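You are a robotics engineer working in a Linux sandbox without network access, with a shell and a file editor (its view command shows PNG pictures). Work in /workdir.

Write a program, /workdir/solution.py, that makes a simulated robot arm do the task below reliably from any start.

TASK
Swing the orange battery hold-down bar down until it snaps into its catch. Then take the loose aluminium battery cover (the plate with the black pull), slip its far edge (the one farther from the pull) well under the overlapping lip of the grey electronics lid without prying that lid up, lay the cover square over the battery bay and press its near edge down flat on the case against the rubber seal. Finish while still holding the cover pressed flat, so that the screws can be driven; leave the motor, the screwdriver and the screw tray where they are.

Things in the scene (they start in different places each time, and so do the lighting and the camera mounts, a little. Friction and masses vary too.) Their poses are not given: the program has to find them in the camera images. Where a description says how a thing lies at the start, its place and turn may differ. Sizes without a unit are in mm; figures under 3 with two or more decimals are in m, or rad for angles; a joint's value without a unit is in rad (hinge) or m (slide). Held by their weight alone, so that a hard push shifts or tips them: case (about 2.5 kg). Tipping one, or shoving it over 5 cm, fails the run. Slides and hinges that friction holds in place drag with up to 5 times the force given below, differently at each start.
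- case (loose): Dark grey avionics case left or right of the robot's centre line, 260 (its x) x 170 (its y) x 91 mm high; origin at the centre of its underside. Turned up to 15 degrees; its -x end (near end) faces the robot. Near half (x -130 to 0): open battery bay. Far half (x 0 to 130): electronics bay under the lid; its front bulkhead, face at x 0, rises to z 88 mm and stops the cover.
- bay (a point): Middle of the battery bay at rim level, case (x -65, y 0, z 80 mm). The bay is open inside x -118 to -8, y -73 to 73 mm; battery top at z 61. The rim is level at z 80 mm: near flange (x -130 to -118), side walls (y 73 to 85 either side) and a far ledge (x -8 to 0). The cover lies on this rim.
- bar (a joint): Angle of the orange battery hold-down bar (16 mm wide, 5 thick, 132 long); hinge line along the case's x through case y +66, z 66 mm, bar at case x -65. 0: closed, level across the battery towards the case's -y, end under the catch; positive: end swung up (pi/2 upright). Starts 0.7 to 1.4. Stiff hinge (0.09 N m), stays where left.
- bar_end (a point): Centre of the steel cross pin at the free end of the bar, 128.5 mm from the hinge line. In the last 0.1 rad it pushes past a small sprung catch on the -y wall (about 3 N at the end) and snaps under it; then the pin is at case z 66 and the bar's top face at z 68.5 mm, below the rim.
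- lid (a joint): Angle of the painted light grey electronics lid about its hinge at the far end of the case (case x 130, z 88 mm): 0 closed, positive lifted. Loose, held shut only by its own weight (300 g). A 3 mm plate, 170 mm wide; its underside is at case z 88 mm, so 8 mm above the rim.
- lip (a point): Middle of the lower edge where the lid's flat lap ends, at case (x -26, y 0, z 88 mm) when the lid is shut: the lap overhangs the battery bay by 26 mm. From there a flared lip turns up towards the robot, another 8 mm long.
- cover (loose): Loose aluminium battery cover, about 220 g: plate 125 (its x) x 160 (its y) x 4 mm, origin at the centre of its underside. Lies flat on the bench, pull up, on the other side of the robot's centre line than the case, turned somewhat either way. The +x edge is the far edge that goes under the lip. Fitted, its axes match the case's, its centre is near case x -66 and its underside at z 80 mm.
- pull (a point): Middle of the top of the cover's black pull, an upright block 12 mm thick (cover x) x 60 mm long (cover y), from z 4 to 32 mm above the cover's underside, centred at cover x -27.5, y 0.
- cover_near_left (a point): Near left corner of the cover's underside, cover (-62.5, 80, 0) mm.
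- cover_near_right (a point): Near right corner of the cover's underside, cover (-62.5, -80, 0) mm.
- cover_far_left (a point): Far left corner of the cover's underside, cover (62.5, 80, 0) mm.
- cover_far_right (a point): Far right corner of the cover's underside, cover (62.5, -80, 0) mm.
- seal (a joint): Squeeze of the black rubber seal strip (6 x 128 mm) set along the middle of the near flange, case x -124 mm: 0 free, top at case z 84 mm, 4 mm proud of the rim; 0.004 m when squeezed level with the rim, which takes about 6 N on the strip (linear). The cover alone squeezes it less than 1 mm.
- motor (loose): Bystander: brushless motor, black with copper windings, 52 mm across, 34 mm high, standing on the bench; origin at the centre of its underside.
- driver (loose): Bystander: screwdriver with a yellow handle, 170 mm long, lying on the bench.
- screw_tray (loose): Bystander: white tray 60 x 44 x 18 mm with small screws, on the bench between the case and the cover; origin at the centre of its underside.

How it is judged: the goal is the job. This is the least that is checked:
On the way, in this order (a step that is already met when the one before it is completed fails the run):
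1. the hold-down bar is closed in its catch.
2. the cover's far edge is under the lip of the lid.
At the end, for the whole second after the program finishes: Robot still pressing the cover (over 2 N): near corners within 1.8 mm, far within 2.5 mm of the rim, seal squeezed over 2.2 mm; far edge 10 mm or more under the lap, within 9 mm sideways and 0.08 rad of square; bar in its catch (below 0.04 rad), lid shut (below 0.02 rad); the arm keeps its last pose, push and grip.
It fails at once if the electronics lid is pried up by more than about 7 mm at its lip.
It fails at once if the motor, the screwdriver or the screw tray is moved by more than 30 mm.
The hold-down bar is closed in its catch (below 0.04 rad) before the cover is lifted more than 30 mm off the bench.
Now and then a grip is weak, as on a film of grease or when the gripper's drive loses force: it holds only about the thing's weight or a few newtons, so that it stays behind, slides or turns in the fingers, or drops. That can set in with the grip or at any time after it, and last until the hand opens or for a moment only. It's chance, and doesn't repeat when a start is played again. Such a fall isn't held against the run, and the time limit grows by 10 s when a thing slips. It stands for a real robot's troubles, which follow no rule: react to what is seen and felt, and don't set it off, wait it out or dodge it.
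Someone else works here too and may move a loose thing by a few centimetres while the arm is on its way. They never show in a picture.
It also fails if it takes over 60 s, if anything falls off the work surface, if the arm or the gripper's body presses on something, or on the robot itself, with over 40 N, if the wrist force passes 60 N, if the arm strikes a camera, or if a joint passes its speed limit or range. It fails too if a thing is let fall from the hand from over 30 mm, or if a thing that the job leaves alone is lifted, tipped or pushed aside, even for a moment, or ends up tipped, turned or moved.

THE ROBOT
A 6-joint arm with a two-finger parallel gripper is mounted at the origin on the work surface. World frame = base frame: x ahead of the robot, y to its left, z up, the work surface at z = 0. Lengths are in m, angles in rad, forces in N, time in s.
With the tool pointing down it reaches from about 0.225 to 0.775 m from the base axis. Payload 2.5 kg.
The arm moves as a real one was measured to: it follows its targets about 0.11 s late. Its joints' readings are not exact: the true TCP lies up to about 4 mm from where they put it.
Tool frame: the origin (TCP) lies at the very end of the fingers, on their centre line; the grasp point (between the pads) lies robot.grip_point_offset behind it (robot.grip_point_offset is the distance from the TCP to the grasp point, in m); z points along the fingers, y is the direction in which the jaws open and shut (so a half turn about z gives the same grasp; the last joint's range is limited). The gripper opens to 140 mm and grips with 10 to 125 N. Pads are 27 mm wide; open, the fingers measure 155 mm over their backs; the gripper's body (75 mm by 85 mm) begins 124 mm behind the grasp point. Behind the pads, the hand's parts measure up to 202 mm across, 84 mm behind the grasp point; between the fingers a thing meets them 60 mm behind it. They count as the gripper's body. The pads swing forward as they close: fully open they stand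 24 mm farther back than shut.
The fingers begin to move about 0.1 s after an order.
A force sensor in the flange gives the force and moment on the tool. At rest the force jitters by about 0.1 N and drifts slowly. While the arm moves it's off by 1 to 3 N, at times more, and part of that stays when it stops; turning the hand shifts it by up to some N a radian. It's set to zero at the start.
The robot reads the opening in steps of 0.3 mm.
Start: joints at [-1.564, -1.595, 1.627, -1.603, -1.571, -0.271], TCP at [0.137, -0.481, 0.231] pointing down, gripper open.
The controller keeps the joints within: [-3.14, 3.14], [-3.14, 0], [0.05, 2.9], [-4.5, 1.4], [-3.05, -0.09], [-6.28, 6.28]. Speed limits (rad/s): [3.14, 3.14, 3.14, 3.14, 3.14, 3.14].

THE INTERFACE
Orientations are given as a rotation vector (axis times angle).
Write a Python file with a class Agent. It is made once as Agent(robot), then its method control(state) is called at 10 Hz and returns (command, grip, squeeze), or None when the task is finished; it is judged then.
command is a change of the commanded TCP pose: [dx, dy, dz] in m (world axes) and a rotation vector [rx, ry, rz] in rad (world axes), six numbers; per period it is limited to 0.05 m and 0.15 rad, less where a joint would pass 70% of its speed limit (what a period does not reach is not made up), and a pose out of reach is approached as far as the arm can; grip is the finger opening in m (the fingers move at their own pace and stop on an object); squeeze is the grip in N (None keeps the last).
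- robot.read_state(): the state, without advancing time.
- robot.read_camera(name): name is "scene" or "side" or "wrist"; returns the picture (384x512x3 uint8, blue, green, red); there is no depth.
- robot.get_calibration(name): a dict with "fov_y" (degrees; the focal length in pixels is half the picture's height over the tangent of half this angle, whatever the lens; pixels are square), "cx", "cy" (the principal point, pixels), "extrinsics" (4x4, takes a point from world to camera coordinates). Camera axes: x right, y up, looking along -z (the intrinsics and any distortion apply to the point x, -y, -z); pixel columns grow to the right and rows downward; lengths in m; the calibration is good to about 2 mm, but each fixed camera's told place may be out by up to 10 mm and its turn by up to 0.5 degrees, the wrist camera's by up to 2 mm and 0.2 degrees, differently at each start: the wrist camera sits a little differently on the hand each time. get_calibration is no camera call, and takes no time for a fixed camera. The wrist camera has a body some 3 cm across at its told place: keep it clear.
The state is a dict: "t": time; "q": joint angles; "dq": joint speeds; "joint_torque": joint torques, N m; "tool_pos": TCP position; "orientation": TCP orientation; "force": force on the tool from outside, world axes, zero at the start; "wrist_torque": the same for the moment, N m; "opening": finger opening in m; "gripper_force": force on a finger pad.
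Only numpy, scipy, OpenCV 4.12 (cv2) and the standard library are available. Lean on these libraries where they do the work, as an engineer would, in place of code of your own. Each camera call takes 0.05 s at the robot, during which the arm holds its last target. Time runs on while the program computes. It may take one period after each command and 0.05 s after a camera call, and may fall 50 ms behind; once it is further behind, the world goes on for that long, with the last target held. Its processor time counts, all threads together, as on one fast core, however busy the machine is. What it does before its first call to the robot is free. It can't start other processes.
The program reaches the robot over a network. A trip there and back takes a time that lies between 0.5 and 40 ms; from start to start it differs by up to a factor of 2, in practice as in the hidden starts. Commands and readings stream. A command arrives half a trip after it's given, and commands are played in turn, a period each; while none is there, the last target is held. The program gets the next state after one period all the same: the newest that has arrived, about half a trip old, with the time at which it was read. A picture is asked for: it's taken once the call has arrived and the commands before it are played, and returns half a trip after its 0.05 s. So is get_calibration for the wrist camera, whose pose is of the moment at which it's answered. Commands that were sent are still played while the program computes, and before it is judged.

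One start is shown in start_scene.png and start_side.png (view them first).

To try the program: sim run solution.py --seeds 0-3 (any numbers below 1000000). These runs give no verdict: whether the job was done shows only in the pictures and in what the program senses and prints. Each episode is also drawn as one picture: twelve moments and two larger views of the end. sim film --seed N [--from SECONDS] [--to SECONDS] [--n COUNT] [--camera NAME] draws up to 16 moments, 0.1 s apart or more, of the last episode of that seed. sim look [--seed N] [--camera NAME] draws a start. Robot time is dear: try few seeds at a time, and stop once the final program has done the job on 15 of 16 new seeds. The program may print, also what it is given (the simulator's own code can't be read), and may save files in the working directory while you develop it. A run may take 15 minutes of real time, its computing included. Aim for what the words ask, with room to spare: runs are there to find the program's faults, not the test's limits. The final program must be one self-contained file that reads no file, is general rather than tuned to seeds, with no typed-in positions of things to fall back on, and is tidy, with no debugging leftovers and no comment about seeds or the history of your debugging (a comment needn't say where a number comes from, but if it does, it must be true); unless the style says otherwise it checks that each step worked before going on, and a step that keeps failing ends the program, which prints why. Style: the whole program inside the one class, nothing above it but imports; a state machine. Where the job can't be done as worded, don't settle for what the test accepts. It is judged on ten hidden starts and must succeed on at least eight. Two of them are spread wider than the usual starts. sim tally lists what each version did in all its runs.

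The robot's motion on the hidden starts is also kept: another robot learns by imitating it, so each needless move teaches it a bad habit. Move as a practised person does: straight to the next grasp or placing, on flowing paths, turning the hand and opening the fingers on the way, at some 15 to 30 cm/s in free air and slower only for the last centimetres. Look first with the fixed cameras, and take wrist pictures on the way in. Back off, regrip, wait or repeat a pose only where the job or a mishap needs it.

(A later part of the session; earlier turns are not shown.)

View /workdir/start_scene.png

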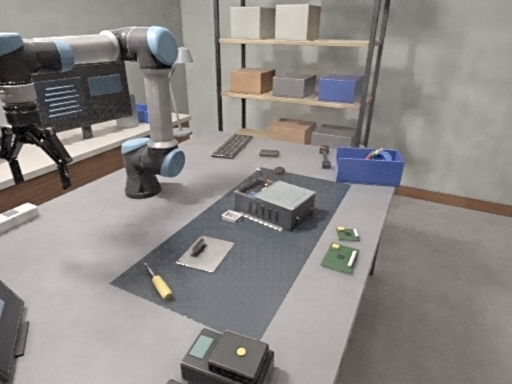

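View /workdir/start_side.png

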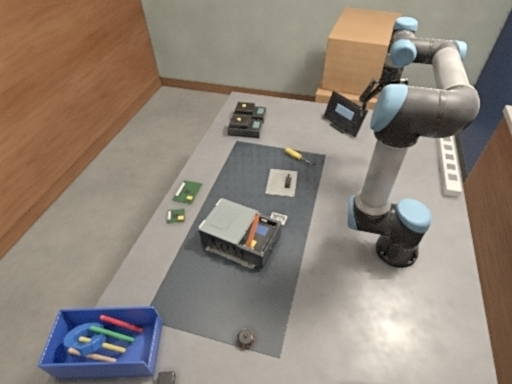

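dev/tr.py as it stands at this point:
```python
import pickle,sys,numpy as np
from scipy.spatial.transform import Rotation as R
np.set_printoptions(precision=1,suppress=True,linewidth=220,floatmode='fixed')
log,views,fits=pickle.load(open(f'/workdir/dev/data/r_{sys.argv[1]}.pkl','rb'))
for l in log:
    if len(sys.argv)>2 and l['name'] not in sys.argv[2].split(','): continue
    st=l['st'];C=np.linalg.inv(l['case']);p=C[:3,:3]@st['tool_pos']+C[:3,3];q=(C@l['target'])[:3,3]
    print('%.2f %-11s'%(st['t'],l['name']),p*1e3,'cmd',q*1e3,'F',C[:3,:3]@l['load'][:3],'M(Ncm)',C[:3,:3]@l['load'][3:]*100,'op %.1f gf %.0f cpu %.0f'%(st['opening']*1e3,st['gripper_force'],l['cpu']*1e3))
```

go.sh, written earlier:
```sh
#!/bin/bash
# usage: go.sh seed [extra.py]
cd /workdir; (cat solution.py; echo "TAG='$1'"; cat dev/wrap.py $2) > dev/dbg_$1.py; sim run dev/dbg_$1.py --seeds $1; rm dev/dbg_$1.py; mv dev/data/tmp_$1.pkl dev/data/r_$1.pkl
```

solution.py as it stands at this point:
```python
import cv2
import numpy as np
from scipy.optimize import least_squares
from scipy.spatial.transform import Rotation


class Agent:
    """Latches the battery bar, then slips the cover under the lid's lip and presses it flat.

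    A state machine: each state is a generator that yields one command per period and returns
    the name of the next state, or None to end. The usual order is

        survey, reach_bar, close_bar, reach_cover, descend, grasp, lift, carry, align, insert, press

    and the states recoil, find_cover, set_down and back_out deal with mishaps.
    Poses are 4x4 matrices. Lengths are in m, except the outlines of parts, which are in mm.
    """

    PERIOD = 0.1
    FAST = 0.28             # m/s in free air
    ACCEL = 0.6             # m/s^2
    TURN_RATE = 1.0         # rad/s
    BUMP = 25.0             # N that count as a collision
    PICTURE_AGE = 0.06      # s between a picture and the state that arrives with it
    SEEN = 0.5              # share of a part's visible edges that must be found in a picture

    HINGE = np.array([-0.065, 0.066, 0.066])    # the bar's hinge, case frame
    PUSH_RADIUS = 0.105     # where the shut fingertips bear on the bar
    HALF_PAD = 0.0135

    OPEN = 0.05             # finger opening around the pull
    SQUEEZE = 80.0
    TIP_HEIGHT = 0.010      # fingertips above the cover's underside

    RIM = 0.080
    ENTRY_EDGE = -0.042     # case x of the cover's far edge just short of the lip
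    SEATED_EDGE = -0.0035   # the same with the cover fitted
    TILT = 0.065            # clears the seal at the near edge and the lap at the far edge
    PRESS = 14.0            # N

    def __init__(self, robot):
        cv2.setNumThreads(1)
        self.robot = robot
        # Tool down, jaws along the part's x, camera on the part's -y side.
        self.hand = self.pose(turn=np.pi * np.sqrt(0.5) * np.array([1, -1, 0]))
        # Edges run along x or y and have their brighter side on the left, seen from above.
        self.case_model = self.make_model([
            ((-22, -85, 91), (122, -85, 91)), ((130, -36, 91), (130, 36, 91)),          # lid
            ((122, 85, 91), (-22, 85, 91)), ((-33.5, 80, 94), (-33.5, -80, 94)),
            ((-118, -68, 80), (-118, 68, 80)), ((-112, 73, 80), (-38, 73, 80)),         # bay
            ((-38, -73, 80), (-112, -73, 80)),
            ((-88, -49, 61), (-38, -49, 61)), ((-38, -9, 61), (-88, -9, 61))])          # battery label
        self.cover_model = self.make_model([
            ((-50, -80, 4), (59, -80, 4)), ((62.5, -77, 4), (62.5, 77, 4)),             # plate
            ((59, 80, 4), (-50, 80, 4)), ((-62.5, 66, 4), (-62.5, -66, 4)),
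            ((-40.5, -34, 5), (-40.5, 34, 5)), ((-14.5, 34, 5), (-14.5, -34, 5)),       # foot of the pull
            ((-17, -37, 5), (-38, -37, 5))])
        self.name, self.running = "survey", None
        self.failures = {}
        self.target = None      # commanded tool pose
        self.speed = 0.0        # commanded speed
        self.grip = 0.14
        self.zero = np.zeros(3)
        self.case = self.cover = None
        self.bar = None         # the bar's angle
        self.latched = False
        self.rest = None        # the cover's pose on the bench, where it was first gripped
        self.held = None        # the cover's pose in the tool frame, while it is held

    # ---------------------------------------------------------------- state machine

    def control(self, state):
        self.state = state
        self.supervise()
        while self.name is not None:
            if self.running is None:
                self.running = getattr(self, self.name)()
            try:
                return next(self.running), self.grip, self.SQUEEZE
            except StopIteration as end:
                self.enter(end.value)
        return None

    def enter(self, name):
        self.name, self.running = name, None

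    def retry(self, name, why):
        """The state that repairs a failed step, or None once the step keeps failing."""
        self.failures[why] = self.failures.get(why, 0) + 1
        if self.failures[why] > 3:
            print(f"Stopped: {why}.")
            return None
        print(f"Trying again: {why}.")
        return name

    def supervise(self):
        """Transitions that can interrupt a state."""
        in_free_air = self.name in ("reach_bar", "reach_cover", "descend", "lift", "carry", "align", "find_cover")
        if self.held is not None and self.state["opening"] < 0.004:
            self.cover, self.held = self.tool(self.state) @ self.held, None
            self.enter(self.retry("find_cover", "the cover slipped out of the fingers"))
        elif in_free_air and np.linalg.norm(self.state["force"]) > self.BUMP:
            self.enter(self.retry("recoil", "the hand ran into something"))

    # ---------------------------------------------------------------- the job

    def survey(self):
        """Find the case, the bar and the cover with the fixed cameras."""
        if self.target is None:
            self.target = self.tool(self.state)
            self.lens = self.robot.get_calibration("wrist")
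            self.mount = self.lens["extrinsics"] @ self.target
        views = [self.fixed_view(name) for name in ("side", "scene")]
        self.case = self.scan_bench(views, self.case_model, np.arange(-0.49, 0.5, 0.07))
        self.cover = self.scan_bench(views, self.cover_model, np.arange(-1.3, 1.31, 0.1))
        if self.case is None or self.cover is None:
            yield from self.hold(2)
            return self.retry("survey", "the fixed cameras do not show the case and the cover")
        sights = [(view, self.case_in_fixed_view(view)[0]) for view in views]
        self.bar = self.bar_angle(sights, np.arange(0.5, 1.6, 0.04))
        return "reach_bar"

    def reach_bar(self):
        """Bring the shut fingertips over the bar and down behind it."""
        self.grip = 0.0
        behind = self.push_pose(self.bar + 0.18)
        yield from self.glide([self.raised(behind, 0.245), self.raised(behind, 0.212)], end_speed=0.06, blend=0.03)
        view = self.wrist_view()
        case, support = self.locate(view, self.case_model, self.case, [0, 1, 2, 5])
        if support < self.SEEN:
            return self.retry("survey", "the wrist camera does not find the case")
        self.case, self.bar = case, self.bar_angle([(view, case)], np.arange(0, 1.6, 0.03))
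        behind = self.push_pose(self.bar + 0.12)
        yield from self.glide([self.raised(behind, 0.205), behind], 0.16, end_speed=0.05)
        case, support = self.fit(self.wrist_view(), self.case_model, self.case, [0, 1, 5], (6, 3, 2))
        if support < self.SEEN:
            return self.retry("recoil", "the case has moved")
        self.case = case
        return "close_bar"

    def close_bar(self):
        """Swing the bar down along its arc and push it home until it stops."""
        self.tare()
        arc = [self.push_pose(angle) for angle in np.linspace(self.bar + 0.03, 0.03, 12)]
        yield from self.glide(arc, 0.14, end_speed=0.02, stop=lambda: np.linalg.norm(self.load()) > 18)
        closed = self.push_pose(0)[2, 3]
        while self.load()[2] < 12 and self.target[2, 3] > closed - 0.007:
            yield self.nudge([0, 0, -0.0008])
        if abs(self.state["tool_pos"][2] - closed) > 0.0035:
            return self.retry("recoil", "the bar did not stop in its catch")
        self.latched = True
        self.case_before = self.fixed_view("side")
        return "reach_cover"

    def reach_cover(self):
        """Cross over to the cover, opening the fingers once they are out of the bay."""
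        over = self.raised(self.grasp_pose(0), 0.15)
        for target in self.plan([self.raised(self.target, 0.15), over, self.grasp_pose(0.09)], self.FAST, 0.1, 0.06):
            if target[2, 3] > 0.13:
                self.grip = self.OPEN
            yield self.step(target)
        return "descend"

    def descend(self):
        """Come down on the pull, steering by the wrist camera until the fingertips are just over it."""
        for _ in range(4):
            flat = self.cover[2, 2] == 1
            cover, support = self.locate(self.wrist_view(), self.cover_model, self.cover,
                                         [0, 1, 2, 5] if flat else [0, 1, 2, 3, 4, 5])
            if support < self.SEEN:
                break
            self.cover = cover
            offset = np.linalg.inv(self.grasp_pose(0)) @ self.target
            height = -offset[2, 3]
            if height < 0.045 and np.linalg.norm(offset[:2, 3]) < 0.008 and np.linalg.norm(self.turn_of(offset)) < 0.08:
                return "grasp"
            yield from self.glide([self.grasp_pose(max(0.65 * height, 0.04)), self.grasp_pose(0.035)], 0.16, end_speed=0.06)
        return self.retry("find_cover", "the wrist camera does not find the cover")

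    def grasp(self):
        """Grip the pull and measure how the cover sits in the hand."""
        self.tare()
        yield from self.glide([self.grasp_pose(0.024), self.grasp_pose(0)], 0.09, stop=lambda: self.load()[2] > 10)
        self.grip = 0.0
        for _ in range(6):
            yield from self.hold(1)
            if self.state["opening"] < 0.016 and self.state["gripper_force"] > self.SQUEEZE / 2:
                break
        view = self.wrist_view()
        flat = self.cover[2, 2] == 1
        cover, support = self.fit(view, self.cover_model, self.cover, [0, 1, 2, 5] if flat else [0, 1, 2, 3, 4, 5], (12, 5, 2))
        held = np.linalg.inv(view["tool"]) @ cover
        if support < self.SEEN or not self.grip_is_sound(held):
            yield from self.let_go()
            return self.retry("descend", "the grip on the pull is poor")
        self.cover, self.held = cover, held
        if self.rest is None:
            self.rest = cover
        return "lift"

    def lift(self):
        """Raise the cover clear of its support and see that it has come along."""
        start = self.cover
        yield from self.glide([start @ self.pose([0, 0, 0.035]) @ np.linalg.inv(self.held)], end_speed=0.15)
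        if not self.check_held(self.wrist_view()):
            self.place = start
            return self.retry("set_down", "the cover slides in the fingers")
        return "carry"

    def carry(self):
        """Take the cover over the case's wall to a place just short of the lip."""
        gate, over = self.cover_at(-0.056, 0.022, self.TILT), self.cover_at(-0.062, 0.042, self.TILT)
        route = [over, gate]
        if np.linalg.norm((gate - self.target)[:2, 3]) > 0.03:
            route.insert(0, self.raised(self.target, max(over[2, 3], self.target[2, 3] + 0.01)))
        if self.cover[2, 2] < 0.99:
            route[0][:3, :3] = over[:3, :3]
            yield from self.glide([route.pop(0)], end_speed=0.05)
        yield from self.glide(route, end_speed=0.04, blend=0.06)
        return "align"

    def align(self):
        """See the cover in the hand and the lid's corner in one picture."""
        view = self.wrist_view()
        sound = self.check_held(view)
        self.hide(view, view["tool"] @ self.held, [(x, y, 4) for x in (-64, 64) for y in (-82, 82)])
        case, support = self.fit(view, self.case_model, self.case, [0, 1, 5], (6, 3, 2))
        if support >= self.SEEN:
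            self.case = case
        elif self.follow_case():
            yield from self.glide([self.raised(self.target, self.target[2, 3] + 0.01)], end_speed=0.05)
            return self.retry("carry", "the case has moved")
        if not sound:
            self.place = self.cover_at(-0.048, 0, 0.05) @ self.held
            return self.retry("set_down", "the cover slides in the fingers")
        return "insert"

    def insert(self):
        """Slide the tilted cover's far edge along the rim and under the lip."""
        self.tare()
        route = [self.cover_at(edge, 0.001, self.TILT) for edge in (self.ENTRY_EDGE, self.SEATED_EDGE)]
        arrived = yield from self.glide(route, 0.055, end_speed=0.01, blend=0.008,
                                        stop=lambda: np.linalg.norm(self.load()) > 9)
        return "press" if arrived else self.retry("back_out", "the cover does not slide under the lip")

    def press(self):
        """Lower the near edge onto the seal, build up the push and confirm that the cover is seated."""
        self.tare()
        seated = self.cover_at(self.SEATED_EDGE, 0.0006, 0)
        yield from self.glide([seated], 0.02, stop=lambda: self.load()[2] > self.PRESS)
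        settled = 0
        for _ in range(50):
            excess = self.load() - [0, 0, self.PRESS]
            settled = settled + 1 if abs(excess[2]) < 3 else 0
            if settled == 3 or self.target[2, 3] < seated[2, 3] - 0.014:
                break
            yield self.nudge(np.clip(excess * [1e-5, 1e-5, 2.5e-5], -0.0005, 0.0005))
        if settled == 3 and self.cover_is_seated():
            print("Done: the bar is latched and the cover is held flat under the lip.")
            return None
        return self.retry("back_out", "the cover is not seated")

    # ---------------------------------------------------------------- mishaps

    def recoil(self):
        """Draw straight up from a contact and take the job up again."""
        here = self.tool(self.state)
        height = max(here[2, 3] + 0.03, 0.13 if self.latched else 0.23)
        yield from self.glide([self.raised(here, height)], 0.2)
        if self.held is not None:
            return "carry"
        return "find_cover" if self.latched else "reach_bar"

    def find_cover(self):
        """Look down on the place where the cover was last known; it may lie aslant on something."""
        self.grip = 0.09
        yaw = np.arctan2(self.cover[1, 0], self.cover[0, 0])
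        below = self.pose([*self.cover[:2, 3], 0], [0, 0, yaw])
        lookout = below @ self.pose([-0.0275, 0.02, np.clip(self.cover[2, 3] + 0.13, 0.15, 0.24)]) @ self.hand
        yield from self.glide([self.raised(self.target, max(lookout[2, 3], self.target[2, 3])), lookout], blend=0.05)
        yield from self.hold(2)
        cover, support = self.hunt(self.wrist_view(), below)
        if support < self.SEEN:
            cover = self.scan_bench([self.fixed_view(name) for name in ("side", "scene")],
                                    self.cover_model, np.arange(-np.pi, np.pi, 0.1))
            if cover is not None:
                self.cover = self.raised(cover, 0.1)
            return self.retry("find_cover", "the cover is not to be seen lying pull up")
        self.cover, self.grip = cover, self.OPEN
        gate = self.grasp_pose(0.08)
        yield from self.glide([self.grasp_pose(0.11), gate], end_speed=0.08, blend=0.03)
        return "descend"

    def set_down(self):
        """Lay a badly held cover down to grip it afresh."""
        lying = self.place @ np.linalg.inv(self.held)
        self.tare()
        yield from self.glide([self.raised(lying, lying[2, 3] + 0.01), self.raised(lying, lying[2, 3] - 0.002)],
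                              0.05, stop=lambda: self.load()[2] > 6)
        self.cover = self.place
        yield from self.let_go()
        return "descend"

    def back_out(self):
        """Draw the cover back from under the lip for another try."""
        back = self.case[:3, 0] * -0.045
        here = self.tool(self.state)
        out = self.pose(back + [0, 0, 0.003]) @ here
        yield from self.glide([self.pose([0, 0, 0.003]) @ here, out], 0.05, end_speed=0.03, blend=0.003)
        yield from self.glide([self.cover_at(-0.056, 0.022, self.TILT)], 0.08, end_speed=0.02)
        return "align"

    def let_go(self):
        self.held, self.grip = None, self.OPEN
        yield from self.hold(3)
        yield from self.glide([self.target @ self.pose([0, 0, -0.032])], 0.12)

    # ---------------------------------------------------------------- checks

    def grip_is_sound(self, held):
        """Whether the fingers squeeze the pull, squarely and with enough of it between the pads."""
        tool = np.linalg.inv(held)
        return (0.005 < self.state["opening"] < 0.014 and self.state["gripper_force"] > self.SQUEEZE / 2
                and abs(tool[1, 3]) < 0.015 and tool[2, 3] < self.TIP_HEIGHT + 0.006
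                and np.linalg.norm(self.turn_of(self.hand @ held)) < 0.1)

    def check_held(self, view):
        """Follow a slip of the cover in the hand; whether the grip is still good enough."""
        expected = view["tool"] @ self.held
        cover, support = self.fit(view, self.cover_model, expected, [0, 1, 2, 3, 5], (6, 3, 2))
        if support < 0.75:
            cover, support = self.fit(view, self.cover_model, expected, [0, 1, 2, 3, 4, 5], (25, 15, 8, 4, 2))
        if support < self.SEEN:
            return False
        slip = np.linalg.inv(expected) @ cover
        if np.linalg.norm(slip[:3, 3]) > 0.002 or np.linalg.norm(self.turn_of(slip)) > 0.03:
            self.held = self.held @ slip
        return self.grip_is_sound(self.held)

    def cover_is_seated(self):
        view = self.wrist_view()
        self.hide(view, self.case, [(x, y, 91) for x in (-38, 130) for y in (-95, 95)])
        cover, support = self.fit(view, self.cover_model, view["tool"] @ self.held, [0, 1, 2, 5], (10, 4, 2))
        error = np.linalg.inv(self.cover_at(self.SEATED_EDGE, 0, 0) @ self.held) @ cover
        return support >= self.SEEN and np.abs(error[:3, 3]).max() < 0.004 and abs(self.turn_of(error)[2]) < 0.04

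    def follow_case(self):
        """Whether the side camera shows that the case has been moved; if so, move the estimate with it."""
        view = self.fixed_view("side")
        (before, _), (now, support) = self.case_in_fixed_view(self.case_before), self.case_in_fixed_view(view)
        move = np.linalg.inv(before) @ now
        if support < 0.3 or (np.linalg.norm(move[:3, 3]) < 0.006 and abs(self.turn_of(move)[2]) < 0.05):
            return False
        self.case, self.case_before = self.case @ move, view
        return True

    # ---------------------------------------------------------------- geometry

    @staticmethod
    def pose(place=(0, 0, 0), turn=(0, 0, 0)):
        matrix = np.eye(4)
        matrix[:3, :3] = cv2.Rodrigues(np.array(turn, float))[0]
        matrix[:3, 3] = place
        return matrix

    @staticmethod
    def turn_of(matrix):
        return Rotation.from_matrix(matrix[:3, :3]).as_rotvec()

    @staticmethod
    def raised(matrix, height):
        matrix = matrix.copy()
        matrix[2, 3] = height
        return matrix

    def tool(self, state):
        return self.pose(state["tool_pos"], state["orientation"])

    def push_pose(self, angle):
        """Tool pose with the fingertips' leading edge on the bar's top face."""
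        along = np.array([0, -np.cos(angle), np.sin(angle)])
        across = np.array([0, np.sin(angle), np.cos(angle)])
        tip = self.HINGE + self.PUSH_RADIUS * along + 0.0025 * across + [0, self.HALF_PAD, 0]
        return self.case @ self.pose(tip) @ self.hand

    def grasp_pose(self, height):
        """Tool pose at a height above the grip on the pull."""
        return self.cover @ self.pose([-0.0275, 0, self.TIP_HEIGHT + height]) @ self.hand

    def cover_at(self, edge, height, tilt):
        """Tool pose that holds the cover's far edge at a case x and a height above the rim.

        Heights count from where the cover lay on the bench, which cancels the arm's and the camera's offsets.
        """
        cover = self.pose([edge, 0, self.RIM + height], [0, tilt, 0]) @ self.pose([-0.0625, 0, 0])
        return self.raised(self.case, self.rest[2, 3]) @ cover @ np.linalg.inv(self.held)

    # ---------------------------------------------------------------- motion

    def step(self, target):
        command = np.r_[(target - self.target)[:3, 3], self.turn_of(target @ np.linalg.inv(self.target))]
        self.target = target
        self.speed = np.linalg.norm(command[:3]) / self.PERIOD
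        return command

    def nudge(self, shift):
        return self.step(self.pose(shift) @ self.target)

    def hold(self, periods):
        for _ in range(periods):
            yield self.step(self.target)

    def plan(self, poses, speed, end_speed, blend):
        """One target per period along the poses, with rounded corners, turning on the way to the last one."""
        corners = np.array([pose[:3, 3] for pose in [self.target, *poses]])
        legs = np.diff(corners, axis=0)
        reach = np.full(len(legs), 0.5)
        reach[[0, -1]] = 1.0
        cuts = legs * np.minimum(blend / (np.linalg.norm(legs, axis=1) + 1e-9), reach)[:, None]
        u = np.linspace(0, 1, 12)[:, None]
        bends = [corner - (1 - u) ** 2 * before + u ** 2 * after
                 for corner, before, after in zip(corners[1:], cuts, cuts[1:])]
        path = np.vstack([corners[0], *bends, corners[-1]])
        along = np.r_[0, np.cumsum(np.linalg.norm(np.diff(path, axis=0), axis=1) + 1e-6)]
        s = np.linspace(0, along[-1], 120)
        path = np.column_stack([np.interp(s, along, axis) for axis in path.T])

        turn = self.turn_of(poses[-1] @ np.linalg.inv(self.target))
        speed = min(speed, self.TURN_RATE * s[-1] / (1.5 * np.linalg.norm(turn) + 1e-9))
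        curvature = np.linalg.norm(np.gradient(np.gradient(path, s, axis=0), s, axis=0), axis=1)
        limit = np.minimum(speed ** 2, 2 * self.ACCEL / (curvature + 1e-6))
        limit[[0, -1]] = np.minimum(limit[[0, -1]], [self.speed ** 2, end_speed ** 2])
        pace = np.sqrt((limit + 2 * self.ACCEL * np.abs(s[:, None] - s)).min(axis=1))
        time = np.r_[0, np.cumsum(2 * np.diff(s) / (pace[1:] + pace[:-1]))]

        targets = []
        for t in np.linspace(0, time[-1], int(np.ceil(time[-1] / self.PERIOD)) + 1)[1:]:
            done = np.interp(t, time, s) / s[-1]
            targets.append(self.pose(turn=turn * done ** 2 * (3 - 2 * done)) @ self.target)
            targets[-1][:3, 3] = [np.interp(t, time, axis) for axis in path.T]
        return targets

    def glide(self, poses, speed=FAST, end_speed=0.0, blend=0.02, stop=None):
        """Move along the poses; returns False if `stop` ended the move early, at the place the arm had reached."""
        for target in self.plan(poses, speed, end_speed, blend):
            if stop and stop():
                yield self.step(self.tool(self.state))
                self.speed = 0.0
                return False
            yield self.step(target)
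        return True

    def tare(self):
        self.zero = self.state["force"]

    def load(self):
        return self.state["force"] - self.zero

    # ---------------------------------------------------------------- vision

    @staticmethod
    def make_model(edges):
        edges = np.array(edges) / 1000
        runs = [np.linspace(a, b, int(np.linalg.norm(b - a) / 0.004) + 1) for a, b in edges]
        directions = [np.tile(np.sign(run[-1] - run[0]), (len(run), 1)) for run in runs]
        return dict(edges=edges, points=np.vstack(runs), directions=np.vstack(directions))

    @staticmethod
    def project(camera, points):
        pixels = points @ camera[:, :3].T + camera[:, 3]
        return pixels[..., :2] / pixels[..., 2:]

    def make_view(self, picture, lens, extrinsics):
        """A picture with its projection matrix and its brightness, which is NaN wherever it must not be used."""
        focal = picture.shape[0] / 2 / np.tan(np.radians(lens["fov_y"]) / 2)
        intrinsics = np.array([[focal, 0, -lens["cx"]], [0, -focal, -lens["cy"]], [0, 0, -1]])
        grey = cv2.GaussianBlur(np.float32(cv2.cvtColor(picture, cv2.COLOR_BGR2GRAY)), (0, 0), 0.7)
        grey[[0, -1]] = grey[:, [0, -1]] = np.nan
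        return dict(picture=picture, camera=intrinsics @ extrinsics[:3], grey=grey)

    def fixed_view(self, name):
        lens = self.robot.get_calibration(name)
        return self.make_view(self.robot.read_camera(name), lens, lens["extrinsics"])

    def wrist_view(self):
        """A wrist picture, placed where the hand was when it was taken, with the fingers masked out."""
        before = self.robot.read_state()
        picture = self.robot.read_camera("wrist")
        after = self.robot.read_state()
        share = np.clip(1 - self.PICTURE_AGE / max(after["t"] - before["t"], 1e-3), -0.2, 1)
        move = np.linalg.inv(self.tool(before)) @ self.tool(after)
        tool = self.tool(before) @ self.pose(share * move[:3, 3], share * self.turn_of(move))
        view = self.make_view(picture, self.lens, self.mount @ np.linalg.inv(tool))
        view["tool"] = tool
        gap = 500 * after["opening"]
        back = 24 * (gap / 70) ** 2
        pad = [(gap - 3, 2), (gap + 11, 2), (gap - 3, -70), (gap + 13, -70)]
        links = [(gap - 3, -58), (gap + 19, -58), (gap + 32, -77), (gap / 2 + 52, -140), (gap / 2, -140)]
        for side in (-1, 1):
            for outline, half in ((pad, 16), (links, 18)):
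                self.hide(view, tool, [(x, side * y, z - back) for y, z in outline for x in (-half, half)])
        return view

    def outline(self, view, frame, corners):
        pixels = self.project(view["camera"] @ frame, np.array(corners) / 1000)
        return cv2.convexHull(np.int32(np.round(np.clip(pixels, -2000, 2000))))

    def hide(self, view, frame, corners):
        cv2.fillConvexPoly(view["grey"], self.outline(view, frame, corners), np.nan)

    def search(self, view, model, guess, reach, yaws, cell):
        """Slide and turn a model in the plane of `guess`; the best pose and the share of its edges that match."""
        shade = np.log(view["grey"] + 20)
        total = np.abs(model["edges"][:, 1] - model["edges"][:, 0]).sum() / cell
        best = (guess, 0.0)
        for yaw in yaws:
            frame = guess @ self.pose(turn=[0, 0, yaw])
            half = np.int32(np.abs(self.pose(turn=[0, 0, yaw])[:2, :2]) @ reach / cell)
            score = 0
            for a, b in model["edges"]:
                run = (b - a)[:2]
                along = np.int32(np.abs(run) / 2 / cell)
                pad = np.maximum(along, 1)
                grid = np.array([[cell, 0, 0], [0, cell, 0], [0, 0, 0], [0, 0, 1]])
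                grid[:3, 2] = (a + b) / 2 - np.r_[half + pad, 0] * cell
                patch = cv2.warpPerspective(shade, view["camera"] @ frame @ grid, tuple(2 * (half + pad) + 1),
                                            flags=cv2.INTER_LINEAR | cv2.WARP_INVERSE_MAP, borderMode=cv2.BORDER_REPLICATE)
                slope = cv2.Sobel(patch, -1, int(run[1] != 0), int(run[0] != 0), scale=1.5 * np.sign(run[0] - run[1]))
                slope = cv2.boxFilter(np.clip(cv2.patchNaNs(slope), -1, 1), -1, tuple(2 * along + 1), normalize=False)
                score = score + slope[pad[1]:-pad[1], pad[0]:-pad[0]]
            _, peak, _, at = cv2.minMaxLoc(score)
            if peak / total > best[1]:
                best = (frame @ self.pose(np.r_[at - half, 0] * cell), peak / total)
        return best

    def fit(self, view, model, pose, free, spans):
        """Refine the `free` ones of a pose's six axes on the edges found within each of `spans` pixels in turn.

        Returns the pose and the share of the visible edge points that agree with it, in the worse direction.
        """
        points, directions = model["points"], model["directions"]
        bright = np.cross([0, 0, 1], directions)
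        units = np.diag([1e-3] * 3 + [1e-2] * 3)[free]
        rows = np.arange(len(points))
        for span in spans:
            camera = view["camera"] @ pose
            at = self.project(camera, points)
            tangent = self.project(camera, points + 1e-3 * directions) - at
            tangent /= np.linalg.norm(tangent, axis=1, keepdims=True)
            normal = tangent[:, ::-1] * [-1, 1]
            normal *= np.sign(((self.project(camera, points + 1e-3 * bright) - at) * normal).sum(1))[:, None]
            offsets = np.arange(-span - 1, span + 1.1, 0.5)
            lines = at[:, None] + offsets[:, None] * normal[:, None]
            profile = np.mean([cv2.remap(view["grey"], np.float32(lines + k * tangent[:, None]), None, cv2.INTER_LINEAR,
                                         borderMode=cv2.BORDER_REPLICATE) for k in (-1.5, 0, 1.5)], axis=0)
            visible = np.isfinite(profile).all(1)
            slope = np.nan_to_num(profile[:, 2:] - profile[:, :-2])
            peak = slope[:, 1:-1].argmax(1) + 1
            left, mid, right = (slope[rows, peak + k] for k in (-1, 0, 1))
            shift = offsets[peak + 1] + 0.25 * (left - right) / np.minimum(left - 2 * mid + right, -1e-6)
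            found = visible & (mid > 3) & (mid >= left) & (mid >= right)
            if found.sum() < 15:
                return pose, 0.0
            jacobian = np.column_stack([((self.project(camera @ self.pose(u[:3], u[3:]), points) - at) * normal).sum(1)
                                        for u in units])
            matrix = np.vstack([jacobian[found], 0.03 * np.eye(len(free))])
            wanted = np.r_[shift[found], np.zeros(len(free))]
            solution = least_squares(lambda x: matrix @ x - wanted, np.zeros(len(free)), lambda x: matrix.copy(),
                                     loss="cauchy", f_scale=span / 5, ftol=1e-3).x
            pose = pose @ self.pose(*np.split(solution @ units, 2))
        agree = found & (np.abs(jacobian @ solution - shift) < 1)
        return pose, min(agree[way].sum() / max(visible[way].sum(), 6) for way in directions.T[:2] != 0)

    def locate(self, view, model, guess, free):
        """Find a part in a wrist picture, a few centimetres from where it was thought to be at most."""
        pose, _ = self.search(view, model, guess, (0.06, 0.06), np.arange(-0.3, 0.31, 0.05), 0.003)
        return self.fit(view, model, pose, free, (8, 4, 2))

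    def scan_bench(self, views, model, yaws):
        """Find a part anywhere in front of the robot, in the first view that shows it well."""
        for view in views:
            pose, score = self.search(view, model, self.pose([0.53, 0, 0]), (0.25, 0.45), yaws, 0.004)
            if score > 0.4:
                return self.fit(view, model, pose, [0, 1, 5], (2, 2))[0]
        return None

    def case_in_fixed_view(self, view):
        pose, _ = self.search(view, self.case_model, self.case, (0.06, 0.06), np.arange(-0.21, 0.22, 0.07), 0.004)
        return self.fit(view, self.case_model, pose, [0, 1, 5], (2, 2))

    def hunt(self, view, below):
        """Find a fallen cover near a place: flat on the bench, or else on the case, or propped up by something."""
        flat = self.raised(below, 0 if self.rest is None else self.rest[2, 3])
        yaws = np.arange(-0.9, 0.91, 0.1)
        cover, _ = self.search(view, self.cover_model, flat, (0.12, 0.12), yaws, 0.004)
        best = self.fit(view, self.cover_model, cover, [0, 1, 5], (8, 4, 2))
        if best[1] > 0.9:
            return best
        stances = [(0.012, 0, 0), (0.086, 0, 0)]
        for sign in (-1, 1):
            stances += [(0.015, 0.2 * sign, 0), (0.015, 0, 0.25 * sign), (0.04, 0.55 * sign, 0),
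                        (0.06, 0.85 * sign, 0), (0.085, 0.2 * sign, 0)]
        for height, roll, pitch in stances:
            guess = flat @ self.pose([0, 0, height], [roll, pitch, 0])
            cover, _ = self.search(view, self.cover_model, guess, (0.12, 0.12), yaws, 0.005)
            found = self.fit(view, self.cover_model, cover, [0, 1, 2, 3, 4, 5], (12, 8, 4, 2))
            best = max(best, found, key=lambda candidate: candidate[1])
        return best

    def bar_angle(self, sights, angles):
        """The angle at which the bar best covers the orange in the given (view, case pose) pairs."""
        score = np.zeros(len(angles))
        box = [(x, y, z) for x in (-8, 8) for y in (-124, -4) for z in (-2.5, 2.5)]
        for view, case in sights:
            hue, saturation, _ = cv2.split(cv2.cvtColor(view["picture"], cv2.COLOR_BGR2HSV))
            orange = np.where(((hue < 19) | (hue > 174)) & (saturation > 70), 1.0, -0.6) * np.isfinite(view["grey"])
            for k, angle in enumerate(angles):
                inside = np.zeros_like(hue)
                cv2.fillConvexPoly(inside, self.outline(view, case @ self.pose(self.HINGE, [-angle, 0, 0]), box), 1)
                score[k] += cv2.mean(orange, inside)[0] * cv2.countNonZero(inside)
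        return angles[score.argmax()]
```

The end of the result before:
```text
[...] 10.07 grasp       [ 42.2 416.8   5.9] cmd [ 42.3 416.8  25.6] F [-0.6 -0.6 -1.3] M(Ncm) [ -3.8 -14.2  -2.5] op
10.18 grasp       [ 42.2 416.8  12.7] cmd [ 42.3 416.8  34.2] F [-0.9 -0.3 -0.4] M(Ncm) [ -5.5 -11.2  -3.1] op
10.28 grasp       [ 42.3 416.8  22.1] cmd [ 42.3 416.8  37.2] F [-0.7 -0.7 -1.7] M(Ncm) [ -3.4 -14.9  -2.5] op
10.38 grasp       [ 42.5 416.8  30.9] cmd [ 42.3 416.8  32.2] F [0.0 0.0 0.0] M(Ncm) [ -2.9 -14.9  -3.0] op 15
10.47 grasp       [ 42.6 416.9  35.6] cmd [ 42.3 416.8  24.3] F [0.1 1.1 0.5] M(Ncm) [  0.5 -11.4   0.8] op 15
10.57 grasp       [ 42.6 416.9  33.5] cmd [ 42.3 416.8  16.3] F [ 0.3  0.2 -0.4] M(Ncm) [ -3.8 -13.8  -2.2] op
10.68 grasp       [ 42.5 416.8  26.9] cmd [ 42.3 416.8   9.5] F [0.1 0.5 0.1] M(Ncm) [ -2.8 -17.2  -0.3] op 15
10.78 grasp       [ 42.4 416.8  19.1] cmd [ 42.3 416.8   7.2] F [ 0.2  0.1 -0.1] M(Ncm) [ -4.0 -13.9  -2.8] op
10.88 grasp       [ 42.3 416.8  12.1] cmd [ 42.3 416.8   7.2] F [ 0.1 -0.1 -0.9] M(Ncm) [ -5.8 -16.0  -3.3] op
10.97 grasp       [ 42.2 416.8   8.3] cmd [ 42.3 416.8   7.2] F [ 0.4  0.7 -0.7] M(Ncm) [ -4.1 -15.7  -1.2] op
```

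```bash
cd /workdir; python3 - <<'E'
s=open('solution.py').read()
def rep(a,b):
    global s
    assert s.count(a)==1,(a,s.count(a)); s=s.replace(a,b)
rep("TIP_HEIGHT = 0.010      # fingertips above the cover's underside","TIP_HEIGHT = 0.0055     # fingertips above the cover's underside: they all but touch the plate")
rep("SEEN = 0.5  ","SEEN = 0.4  ")
rep("""            ((-50, -80, 4), (59, -80, 4)), ((62.5, -77, 4), (62.5, 77, 4)),             # plate
            ((59, 80, 4), (-50, 80, 4)), ((-62.5, 66, 4), (-62.5, -66, 4)),
            ((-40.5, -34, 5), (-40.5, 34, 5)), ((-14.5, 34, 5), (-14.5, -34, 5)),       # foot of the pull
            ((-17, -37, 5), (-38, -37, 5))])""","""            ((-50, -79, 4), (58, -79, 4)), ((61.7, -76, 4), (61.7, 76, 4)),             # top of the plate
            ((58, 79, 4), (-50, 79, 4)), ((-61.7, 66, 4), (-61.7, -66, 4)),
            ((-40, -34, 5), (-40, 34, 5)), ((-14.3, 34, 5), (-14.3, -34, 5)),           # foot of the pull
            ((-17, -36.5, 5), (-38, -36.5, 5))])""")
rep("""        while self.load()[2] < 12 and self.target[2, 3] > closed - 0.007:
            yield self.nudge([0, 0, -0.0008])
        if abs(self.state["tool_pos"][2] - closed) > 0.0035:
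            return self.retry("recoil", "the bar did not stop in its catch")
        self.latched = True
""","""        while self.target[2, 3] > closed - 0.007:
            if self.load()[2] > (8 if self.state["tool_pos"][2] < closed + 0.003 else 16):
                break
            yield self.nudge([0, 0, -0.0007])
        error = self.state["tool_pos"][2] - closed
        if abs(error) > 0.0035:
            return self.retry("recoil", "the bar did not stop in its catch")
        self.latched, self.bench = True, self.case[2, 3] + error
""")
rep("""        yield from self.glide([self.grasp_pose(0.024), self.grasp_pose(0)], 0.09, stop=lambda: self.load()[2] > 10)
""","""        flat = self.cover[2, 2] == 1
        goal = self.raised(self.grasp_pose(0), self.bench + self.TIP_HEIGHT) if flat else self.grasp_pose(0.003)
        yield from self.glide([self.grasp_pose(0.028), goal], 0.09, stop=lambda: self.load()[2] > 10)
""")
rep("""        view = self.wrist_view()
        flat = self.cover[2, 2] == 1
""","""        view = self.wrist_view()
""")
rep("self.grasp_pose(max(0.65 * height, 0.04)), self.grasp_pose(0.035)]","self.grasp_pose(max(0.65 * height, 0.043)), self.grasp_pose(0.038)]")
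rep("> 0.002 or np.linalg.norm(self.turn_of(slip)) > 0.03","> 0.0025 or np.linalg.norm(self.turn_of(slip)) > 0.04")
rep("self.TIP_HEIGHT + 0.006","self.TIP_HEIGHT + 0.008")
rep("self.pose([0.53, 0, 0]), (0.25, 0.45), yaws, 0.004)","self.pose([0.53, 0, 0]), (0.25, 0.45), yaws, 0.005)")
rep("        self.latched = False\n","        self.latched = False\n        self.bench = None       # the bench's height, from the fingertips' touch on the shut bar\n")
open('solution.py','w').write(s)
E
cat > dev/many.sh <<'E'
#!/bin/bash
# usage: many.sh "seeds" [extra]
cd /workdir; echo $1 | tr ' ' '\n' | xargs -P4 -I{} sh -c "dev/go.sh {} $2 > dev/out_{}.txt 2>&1"
E
cat > dev/sum.py <<'E'
import pickle,sys,re,numpy as np
np.set_printoptions(precision=1,suppress=True,linewidth=220,floatmode='fixed')
for s in sys.argv[1:]:
    o=open(f'/workdir/dev/out_{s}.txt').read()
    log,views,fits=pickle.load(open(f'/workdir/dev/data/r_{s}.pkl','rb'))
    print(o.split('\n')[0],o.split('\n')[1].split('limit):')[-1])
    for l in o.split('\n'):
        if re.search('Trying|Stopped|Error|Traceback|fail',l): print('    ',l.strip())
    pk={}
    for l in log: pk[l['name']]=max(pk.get(l['name'],0),np.linalg.norm(l['st']['force']))
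    b=[l for l in log if l['name']=='close_bar'];n=log[[i for i,l in enumerate(log) if l['name']=='close_bar'][-1]+1]
    sc=[round(float(f[3][1]),2) for f in fits if f[1]=='case' and 'tool' in views[f[0]]]
    sv=[f[3][1] for f in fits if f[1]=='cover' and 'tool' in views[f[0]] and views[f[0]]['name']!='find_cover']
    l=log[-1];fin=fits[-1][3][0];C=l['case']
    ins=np.array([l['load'][:3] for l in log if l['name']=='insert'] or [[0,0,0]])
    print('     barstop %.1f'%((n['st']['tool_pos'][2]-n['case'][2,3])*1e3),'case sup',sc,'min cover sup %.2f'%min(sv),'final',(np.linalg.inv(C)@fin)[:3,3]*1e3,'F',l['load'][:3],'ins',np.abs(ins).max(0),'Done' in o,'| peaks',{k:int(v) for k,v in pk.items() if v>9})
E
chmod +x dev/many.sh; dev/many.sh "6 7 8 9"; python3 dev/sum.py 6 7 8 9; cat dev/out_8.txt; python3 dev/tr.py 8 grasp,lift,insert,press,None
```

```text
seed 6: ran (16.46 s, 0.12 s of it while the program computed)  {'wrist_N': 19.82, 'joint_speed': 0.3}
     barstop 66.1 case sup [0.62, 0.44, 0.83] min cover sup 1.00 final [-66.0  -0.1  80.0] F [-3.4  0.2 14.1] ins [2.0 1.8 0.9] True | peaks {'reach_cover': 14, 'grasp': 24, 'press': 11, None: 11}
seed 7: ran (14.13 s, 0.12 s of it while the program computed)  {'wrist_N': 23.82, 'joint_speed': 0.31}
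     barstop 68.8 case sup [0.66, 0.64, 0.67] min cover sup 1.00 final [-66.1   0.0  82.0] F [-3.5  3.5 14.5] ins [1.0 1.8 1.4] True | peaks {'reach_cover': 16, 'lift': 14, 'press': 14, None: 13}
seed 8: ran (21.27 s, 0.42 s of it while the program computed)  {'wrist_N': 21.58, 'joint_speed': 0.3}; upsets: ['cover was moved 16 mm at 8.1 s']
     Trying again: the cover slides in the fingers.
     Trying again: the cover slipped out of the fingers.
     barstop 68.0 case sup [0.6, 0.55, 0.67] min cover sup 0.87 final [-66.0   0.1  80.8] F [-0.7 -0.2 12.5] ins [0.9 1.5 0.7] True | peaks {'reach_cover': 15, 'press': 22, None: 10}
seed 9: ran (14.89 s, 0.13 s of it while the program computed)  {'wrist_N': 16.91, 'joint_speed': 0.23}; upsets: ['cover was moved 22 mm at 6.6 s']
     barstop 68.7 case sup [0.82, 0.62, 0.67] min cover sup 0.96 final [-66.0   0.0  80.7] F [-5.0  1.5 14.0] ins [1.9 1.5 0.9] True | peaks {'reach_cover': 13, 'press': 11, None: 11}
seed 8: ran (21.27 s, 0.42 s of it while the program computed)
  peaks (forces smoothed over 0.04 s; joint_speed as a share of its limit): {'wrist_N': 21.58, 'joint_speed': 0.3}; upsets: ['cover was moved 16 mm at 8.1 s']
  printed:
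       0.00 v0 fit case [525.4 201.3   0. ] [0.   0.   0.16] sup 0.66 
       0.00 v0 fit cover [ 557.3 -309.7    0. ] [ 0.     0.    -0.424] sup 0.71 
       0.00 v0 fit case [525.4 201.3   0. ] [0.   0.   0.16] sup 0.69 
       0.00 v1 fit case [547.7 190.3   0. ] [0.    0.    0.113] sup 0.79 
       bar 0.62
    0.00 -> reach_bar
       3.51 v2 fit case [530.7 216.8  -2.2] [0.    0.    0.153] sup 0.60 
       bar 0.87
       4.30 v3 fit case [531.3 217.1  -2.2] [0.    0.    0.152] sup 0.55 
    4.30 -> close_bar
    5.99 -> reach_cover
       8.59 v5 fit cover [ 570.8 -276.3   -1.2] [ 0.     0.    -0.427] sup 1.00 
    8.59 -> descend
       9.19 v6 fit cover [ 571.1 -277.3   -1.9] [ 0.     0.    -0.426] sup 0.87 
    9.19 -> grasp
       10.28 v7 fit cover [ 571.2 -277.1   -3.6] [ 0.     0.    -0.424] sup 1.00 
    10.28 -> lift
       10.78 v8 fit cover [ 570.8 -276.9   -2.5] [ 0.013 -0.002 -0.421] sup 1.00 ('held', array([ -0.2,   0.1, -19.6]), array([0.013, 0.   , 0.003]))
    Trying again: the cover slides in the fingers.
    10.78 -> set_down
    Trying again: the cover slipped out of the fingers.
    10.97 -> find_cover
       13.09 v10 fit cover [ 5.708e+02 -2.766e+02 -5.000e-01] [ 0.021  0.013 -0.421] sup 1.00 
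    13.09 -> descend
       13.58 v11 fit cover [ 570.9 -276.6   -1.6] [ 0.013  0.    -0.424] sup 1.00 
    13.58 -> grasp
       14.57 v12 fit cover [ 570.8 -276.9   -3. ] [ 0.005  0.007 -0.424] sup 1.00 
    14.57 -> lift
       15.07 v13 fit cover [ 570.7 -276.8   17.6] [ 0.004  0.009 -0.424] sup 1.00 ('held', array([-0. ,  0.1,  0. ]), array([-0.001,  0.   , -0.   ]))
    15.07 -> carry
       17.47 v14 fit cover [413.7 194.4 110.5] [0.015 0.067 0.157] sup 0.98 ('held', array([-0.2,  0.4,  1.3]), array([ 0.02 , -0.   ,  0.005]))
       17.47 v14 fit case [530.6 217.2  -2.2] [0.    0.    0.152] sup 0.67 
    17.47 -> insert
    18.77 -> press
       19.87 v15 fit cover [465.4 207.3  78.6] [ 0.    -0.002  0.153] sup 1.00 ('held', array([-0.4,  0.2,  0.7]), array([ 0.   , -0.   ,  0.002]))
    Done: the bar is latched and the cover is held flat under the lip.
    19.87 -> None
seed 8 drawn, picture: /workdir/pics/film_25_8.png
1 run
9.19 grasp       [ -60.2 -480.9   58.7] cmd [ -58.8 -479.1   36.9] F [0.0 0.0 0.0] M(Ncm) [ 7.8 -3.4  4.9] op 49.8 gf 0 cpu 46
9.38 grasp       [ -59.1 -478.5   44.9] cmd [ -58.8 -479.5   29.2] F [ 0.5 -0.3  2.6] M(Ncm) [1.4 0.1 6.0] op 49.8 gf 0 cpu 0
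9.48 grasp       [ -58.8 -479.1   39.8] cmd [ -58.8 -479.6   21.4] F [-0.5  0.5  1.1] M(Ncm) [-0.6  1.5  6.2] op 49.8 gf 0 cpu 0
9.58 grasp       [ -58.8 -479.4   32.4] cmd [ -58.8 -479.7   13.7] F [ 0.4 -0.3  1.9] M(Ncm) [-1.1  1.3  5.2] op 49.8 gf 0 cpu 1
9.68 grasp       [ -58.8 -479.6   24.8] cmd [ -58.8 -479.7    7.2] F [-0.3 -0.8  2.2] M(Ncm) [-0.3 -0.3  5.3] op 49.8 gf 0 cpu 1
9.78 grasp       [ -58.8 -479.6   17.1] cmd [ -58.8 -479.7    5.0] F [ 0.7 -1.1  2.4] M(Ncm) [ 1.0 -0.9  4.8] op 49.8 gf 0 cpu 0
9.88 grasp       [ -58.8 -479.6   10.2] cmd [ -58.8 -479.7    5.0] F [ 0.9 -0.5  0.6] M(Ncm) [-0.4  1.5  5.7] op 49.8 gf 0 cpu 0
9.98 grasp       [ -58.9 -479.6    6.2] cmd [ -58.8 -479.7    5.0] F [ 0.1 -1.3  0.4] M(Ncm) [-0.1  1.2  5.8] op 49.8 gf 0 cpu 0
10.08 grasp       [ -58.8 -479.6    5.1] cmd [ -58.8 -479.7    5.0] F [-0.6 -0.7  1.1] M(Ncm) [ 0.3 -0.2  6.4] op 38.0 gf 0 cpu 0
10.18 grasp       [ -58.8 -479.6    5.0] cmd [ -58.8 -479.7    5.0] F [-1.0 -0.7  1.2] M(Ncm) [0.8 1.1 5.8] op 13.2 gf 0 cpu 0
10.28 lift        [ -58.6 -479.8    5.4] cmd [ -58.8 -479.7    7.3] F [-0.1 -0.7  4.9] M(Ncm) [8.1 4.7 7.1] op 8.5 gf 79 cpu 16
10.47 lift        [ -58.7 -479.7    5.3] cmd [ -58.7 -479.7   14.2] F [-0.4 -0.4 -0.3] M(Ncm) [ 2.4 11.4  5.7] op 11.2 gf 23 cpu 0
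10.57 lift        [ -58.9 -479.5    6.5] cmd [ -58.7 -479.8   25.8] F [-0.1 -1.1 -0.3] M(Ncm) [1.0 2.4 5.5] op 11.5 gf 9 cpu 0
10.68 lift        [ -58.9 -479.5   11.5] cmd [ -58.6 -479.8   40.4] F [ 0.3 -0.5  0.1] M(Ncm) [-0.0  1.2  5.9] op 11.5 gf 8 cpu 0
13.58 grasp       [ -58.8 -480.2   57.4] cmd [ -58.9 -479.7   37.4] F [0.0 0.0 0.0] M(Ncm) [-6.0 -0.2  6.5] op 49.8 gf 0 cpu 40
13.78 grasp       [ -58.9 -479.9   45.9] cmd [ -59.0 -479.4   28.7] F [-0.6  0.2  1.2] M(Ncm) [-5.8 -0.0  6.2] op 49.8 gf 0 cpu 0
13.88 grasp       [ -58.8 -480.0   40.6] cmd [ -59.0 -479.2   19.9] F [-0.2 -0.6  0.5] M(Ncm) [-5.5  0.5  6.0] op 49.8 gf 0 cpu 0
13.97 grasp       [ -58.9 -479.6   32.4] cmd [ -59.0 -479.1   12.0] F [-0.3 -0.7  0.3] M(Ncm) [-4.3  0.5  5.2] op 49.8 gf 0 cpu 0
14.07 grasp       [ -59.0 -479.4   23.7] cmd [ -59.0 -479.1    9.2] F [-1.8  0.3  0.1] M(Ncm) [-2.7  1.8  5.9] op 49.8 gf 0 cpu 0
14.18 grasp       [ -59.0 -479.1   15.6] cmd [ -59.0 -479.1    9.2] F [-0.3 -0.1 -0.2] M(Ncm) [-1.6  2.0  5.4] op 49.8 gf 0 cpu 0
14.28 grasp       [ -59.1 -479.0   10.8] cmd [ -59.0 -479.1    9.2] F [-0.3 -0.2 -0.5] M(Ncm) [-2.4  1.9  4.8] op 49.8 gf 0 cpu 0
14.38 grasp       [ -59.1 -479.0    9.3] cmd [ -59.0 -479.1    9.2] F [ 0.1 -0.4  0.2] M(Ncm) [-3.3  2.6  5.2] op 38.0 gf 0 cpu 0
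14.47 grasp       [ -59.0 -479.1    9.2] cmd [ -59.0 -479.1    9.2] F [-0.0 -0.1  0.6] M(Ncm) [-9.6 -5.7  3.6] op 13.2 gf 1 cpu 0
14.57 lift        [ -58.8 -479.3    9.5] cmd [ -59.0 -479.1   11.5] F [ 0.1 -0.4  4.4] M(Ncm) [5.8 6.6 4.6] op 8.1 gf 79 cpu 19
14.77 lift        [ -58.8 -479.3    9.6] cmd [ -58.9 -479.2   18.4] F [ 0.8 -1.0  0.8] M(Ncm) [-13.4 -11.5   4.0] op 8.1 gf 79 cpu 0
14.87 lift        [ -59.2 -478.9   10.6] cmd [ -58.8 -479.4   29.9] F [-0.1 -0.2 -3.5] M(Ncm) [-0.7  8.4  5.7] op 8.1 gf 79 cpu 0
14.97 lift        [ -59.2 -478.9   15.6] cmd [ -58.6 -479.6   44.5] F [-0.3  0.2 -3.1] M(Ncm) [-0.6  7.8  6.2] op 8.1 gf 79 cpu 0
17.47 insert      [-145.8   -7.4  125.8] cmd [-141.5   -0.2  112.1] F [0.0 0.0 0.0] M(Ncm) [23.2 -3.7  0.2] op 8.1 gf 79 cpu 29
17.67 insert      [-144.6   -0.4  116.6] cmd [-138.7   -0.1  107.6] F [-0.6 -0.4  0.5] M(Ncm) [-0.9 -2.4  2.0] op 8.1 gf 79 cpu 0
17.77 insert      [-142.6   -0.2  113.6] cmd [-135.8   -0.0  103.1] F [ 0.1 -0.1  0.1] M(Ncm) [-4.3 -7.6  1.7] op 8.1 gf 79 cpu 0
17.87 insert      [-140.0   -0.1  109.4] cmd [-132.5    0.0   99.0] F [-0.4 -0.3 -0.0] M(Ncm) [-2.5 -9.5  0.1] op 8.1 gf 79 cpu 0
17.97 insert      [-137.1   -0.0  104.9] cmd [-127.9    0.1   96.3] F [ 0.5 -1.4  0.3] M(Ncm) [-3.1 -8.5  0.3] op 8.1 gf 79 cpu 0
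18.07 insert      [-134.0    0.0  100.7] cmd [-122.7    0.1   95.5] F [ 0.6 -0.2 -0.3] M(Ncm) [-3.6 -5.4  1.2] op 8.1 gf 79 cpu 0
18.17 insert      [-130.0    0.1   97.5] cmd [-117.4    0.1   95.5] F [ 0.1 -0.8  0.5] M(Ncm) [-2.2 -6.2  1.1] op 8.1 gf 79 cpu 0
18.27 insert      [-125.1    0.1   95.9] cmd [-112.1    0.1   95.5] F [ 0.7 -1.2 -0.6] M(Ncm) [-3.6 -7.5  0.4] op 8.1 gf 79 cpu 0
18.37 insert      [-119.8    0.1   95.5] cmd [-106.8    0.1   95.5] F [ 0.1 -0.8  0.7] M(Ncm) [-1.5 -9.5  1.3] op 8.1 gf 79 cpu 0
18.47 insert      [-114.5    0.1   95.4] cmd [-101.4    0.1   95.5] F [-0.4 -1.5  0.3] M(Ncm) [-1.7 -8.5  0.5] op 8.1 gf 79 cpu 0
18.57 insert      [-109.2    0.1   95.4] cmd [-96.1   0.1  95.5] F [ 0.5 -1.0  0.2] M(Ncm) [-1.4 -7.9  0.8] op 8.1 gf 79 cpu 0
18.67 insert      [-103.9    0.1   95.4] cmd [-92.5   0.1  95.5] F [ 0.6 -1.0 -0.5] M(Ncm) [-2.7 -7.3  0.6] op 8.1 gf 79 cpu 0
18.77 press       [-98.6   0.1  95.4] cmd [-92.7   0.1  93.9] F [0.0 0.0 0.0] M(Ncm) [ -2.2 -11.0   1.5] op 8.1 gf 79 cpu 2
18.87 press       [-94.4   0.1  95.4] cmd [-92.9   0.1  92.3] F [0.1 0.7 0.7] M(Ncm) [ -3.7 -21.7   2.3] op 8.1 gf 79 cpu 0
18.97 press       [-92.9   0.1  94.3] cmd [-93.2   0.1  90.6] F [0.3 0.4 1.7] M(Ncm) [  2.5 -15.5   3.1] op 8.1 gf 79 cpu 0
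19.07 press       [-92.9   0.1  92.8] cmd [-93.3   0.1  89.3] F [-0.3 -0.1  1.6] M(Ncm) [ -3.2 -11.1   1.7] op 8.1 gf 79 cpu 0
19.17 press       [-93.0   0.0  91.3] cmd [-93.4   0.1  89.1] F [-0.2 -0.4  4.1] M(Ncm) [-16.1  -3.5   2.0] op 8.1 gf 79 cpu 0
19.27 press       [-93.1   0.0  90.2] cmd [-93.3   0.1  88.9] F [ 0.6 -0.7  7.2] M(Ncm) [-34.7   0.6   2.7] op 8.1 gf 79 cpu 0
19.37 press       [-92.9   0.0  90.1] cmd [-93.4   0.1  89.1] F [-4.8 -0.6 20.5] M(Ncm) [-29.6 200.3   4.0] op 8.1 gf 81 cpu 0
19.47 press       [-92.9   0.0  90.1] cmd [-93.5   0.1  89.3] F [-6.3 -1.0 23.7] M(Ncm) [-31.6 259.9   5.0] op 8.1 gf 81 cpu 0
19.57 press       [-92.9   0.0  90.1] cmd [-93.5   0.1  89.5] F [-5.4 -0.8 20.2] M(Ncm) [-26.4 213.3   3.7] op 8.1 gf 81 cpu 1
19.67 press       [-92.9   0.0  90.1] cmd [-93.5   0.1  89.5] F [-2.5 -0.6 16.3] M(Ncm) [-19.7 130.1   4.2] op 8.1 gf 80 cpu 0
19.77 press       [-93.0   0.0  90.2] cmd [-93.5   0.0  89.5] F [-1.3 -0.3 13.5] M(Ncm) [-14.0  76.8   3.6] op 8.1 gf 80 cpu 1
```

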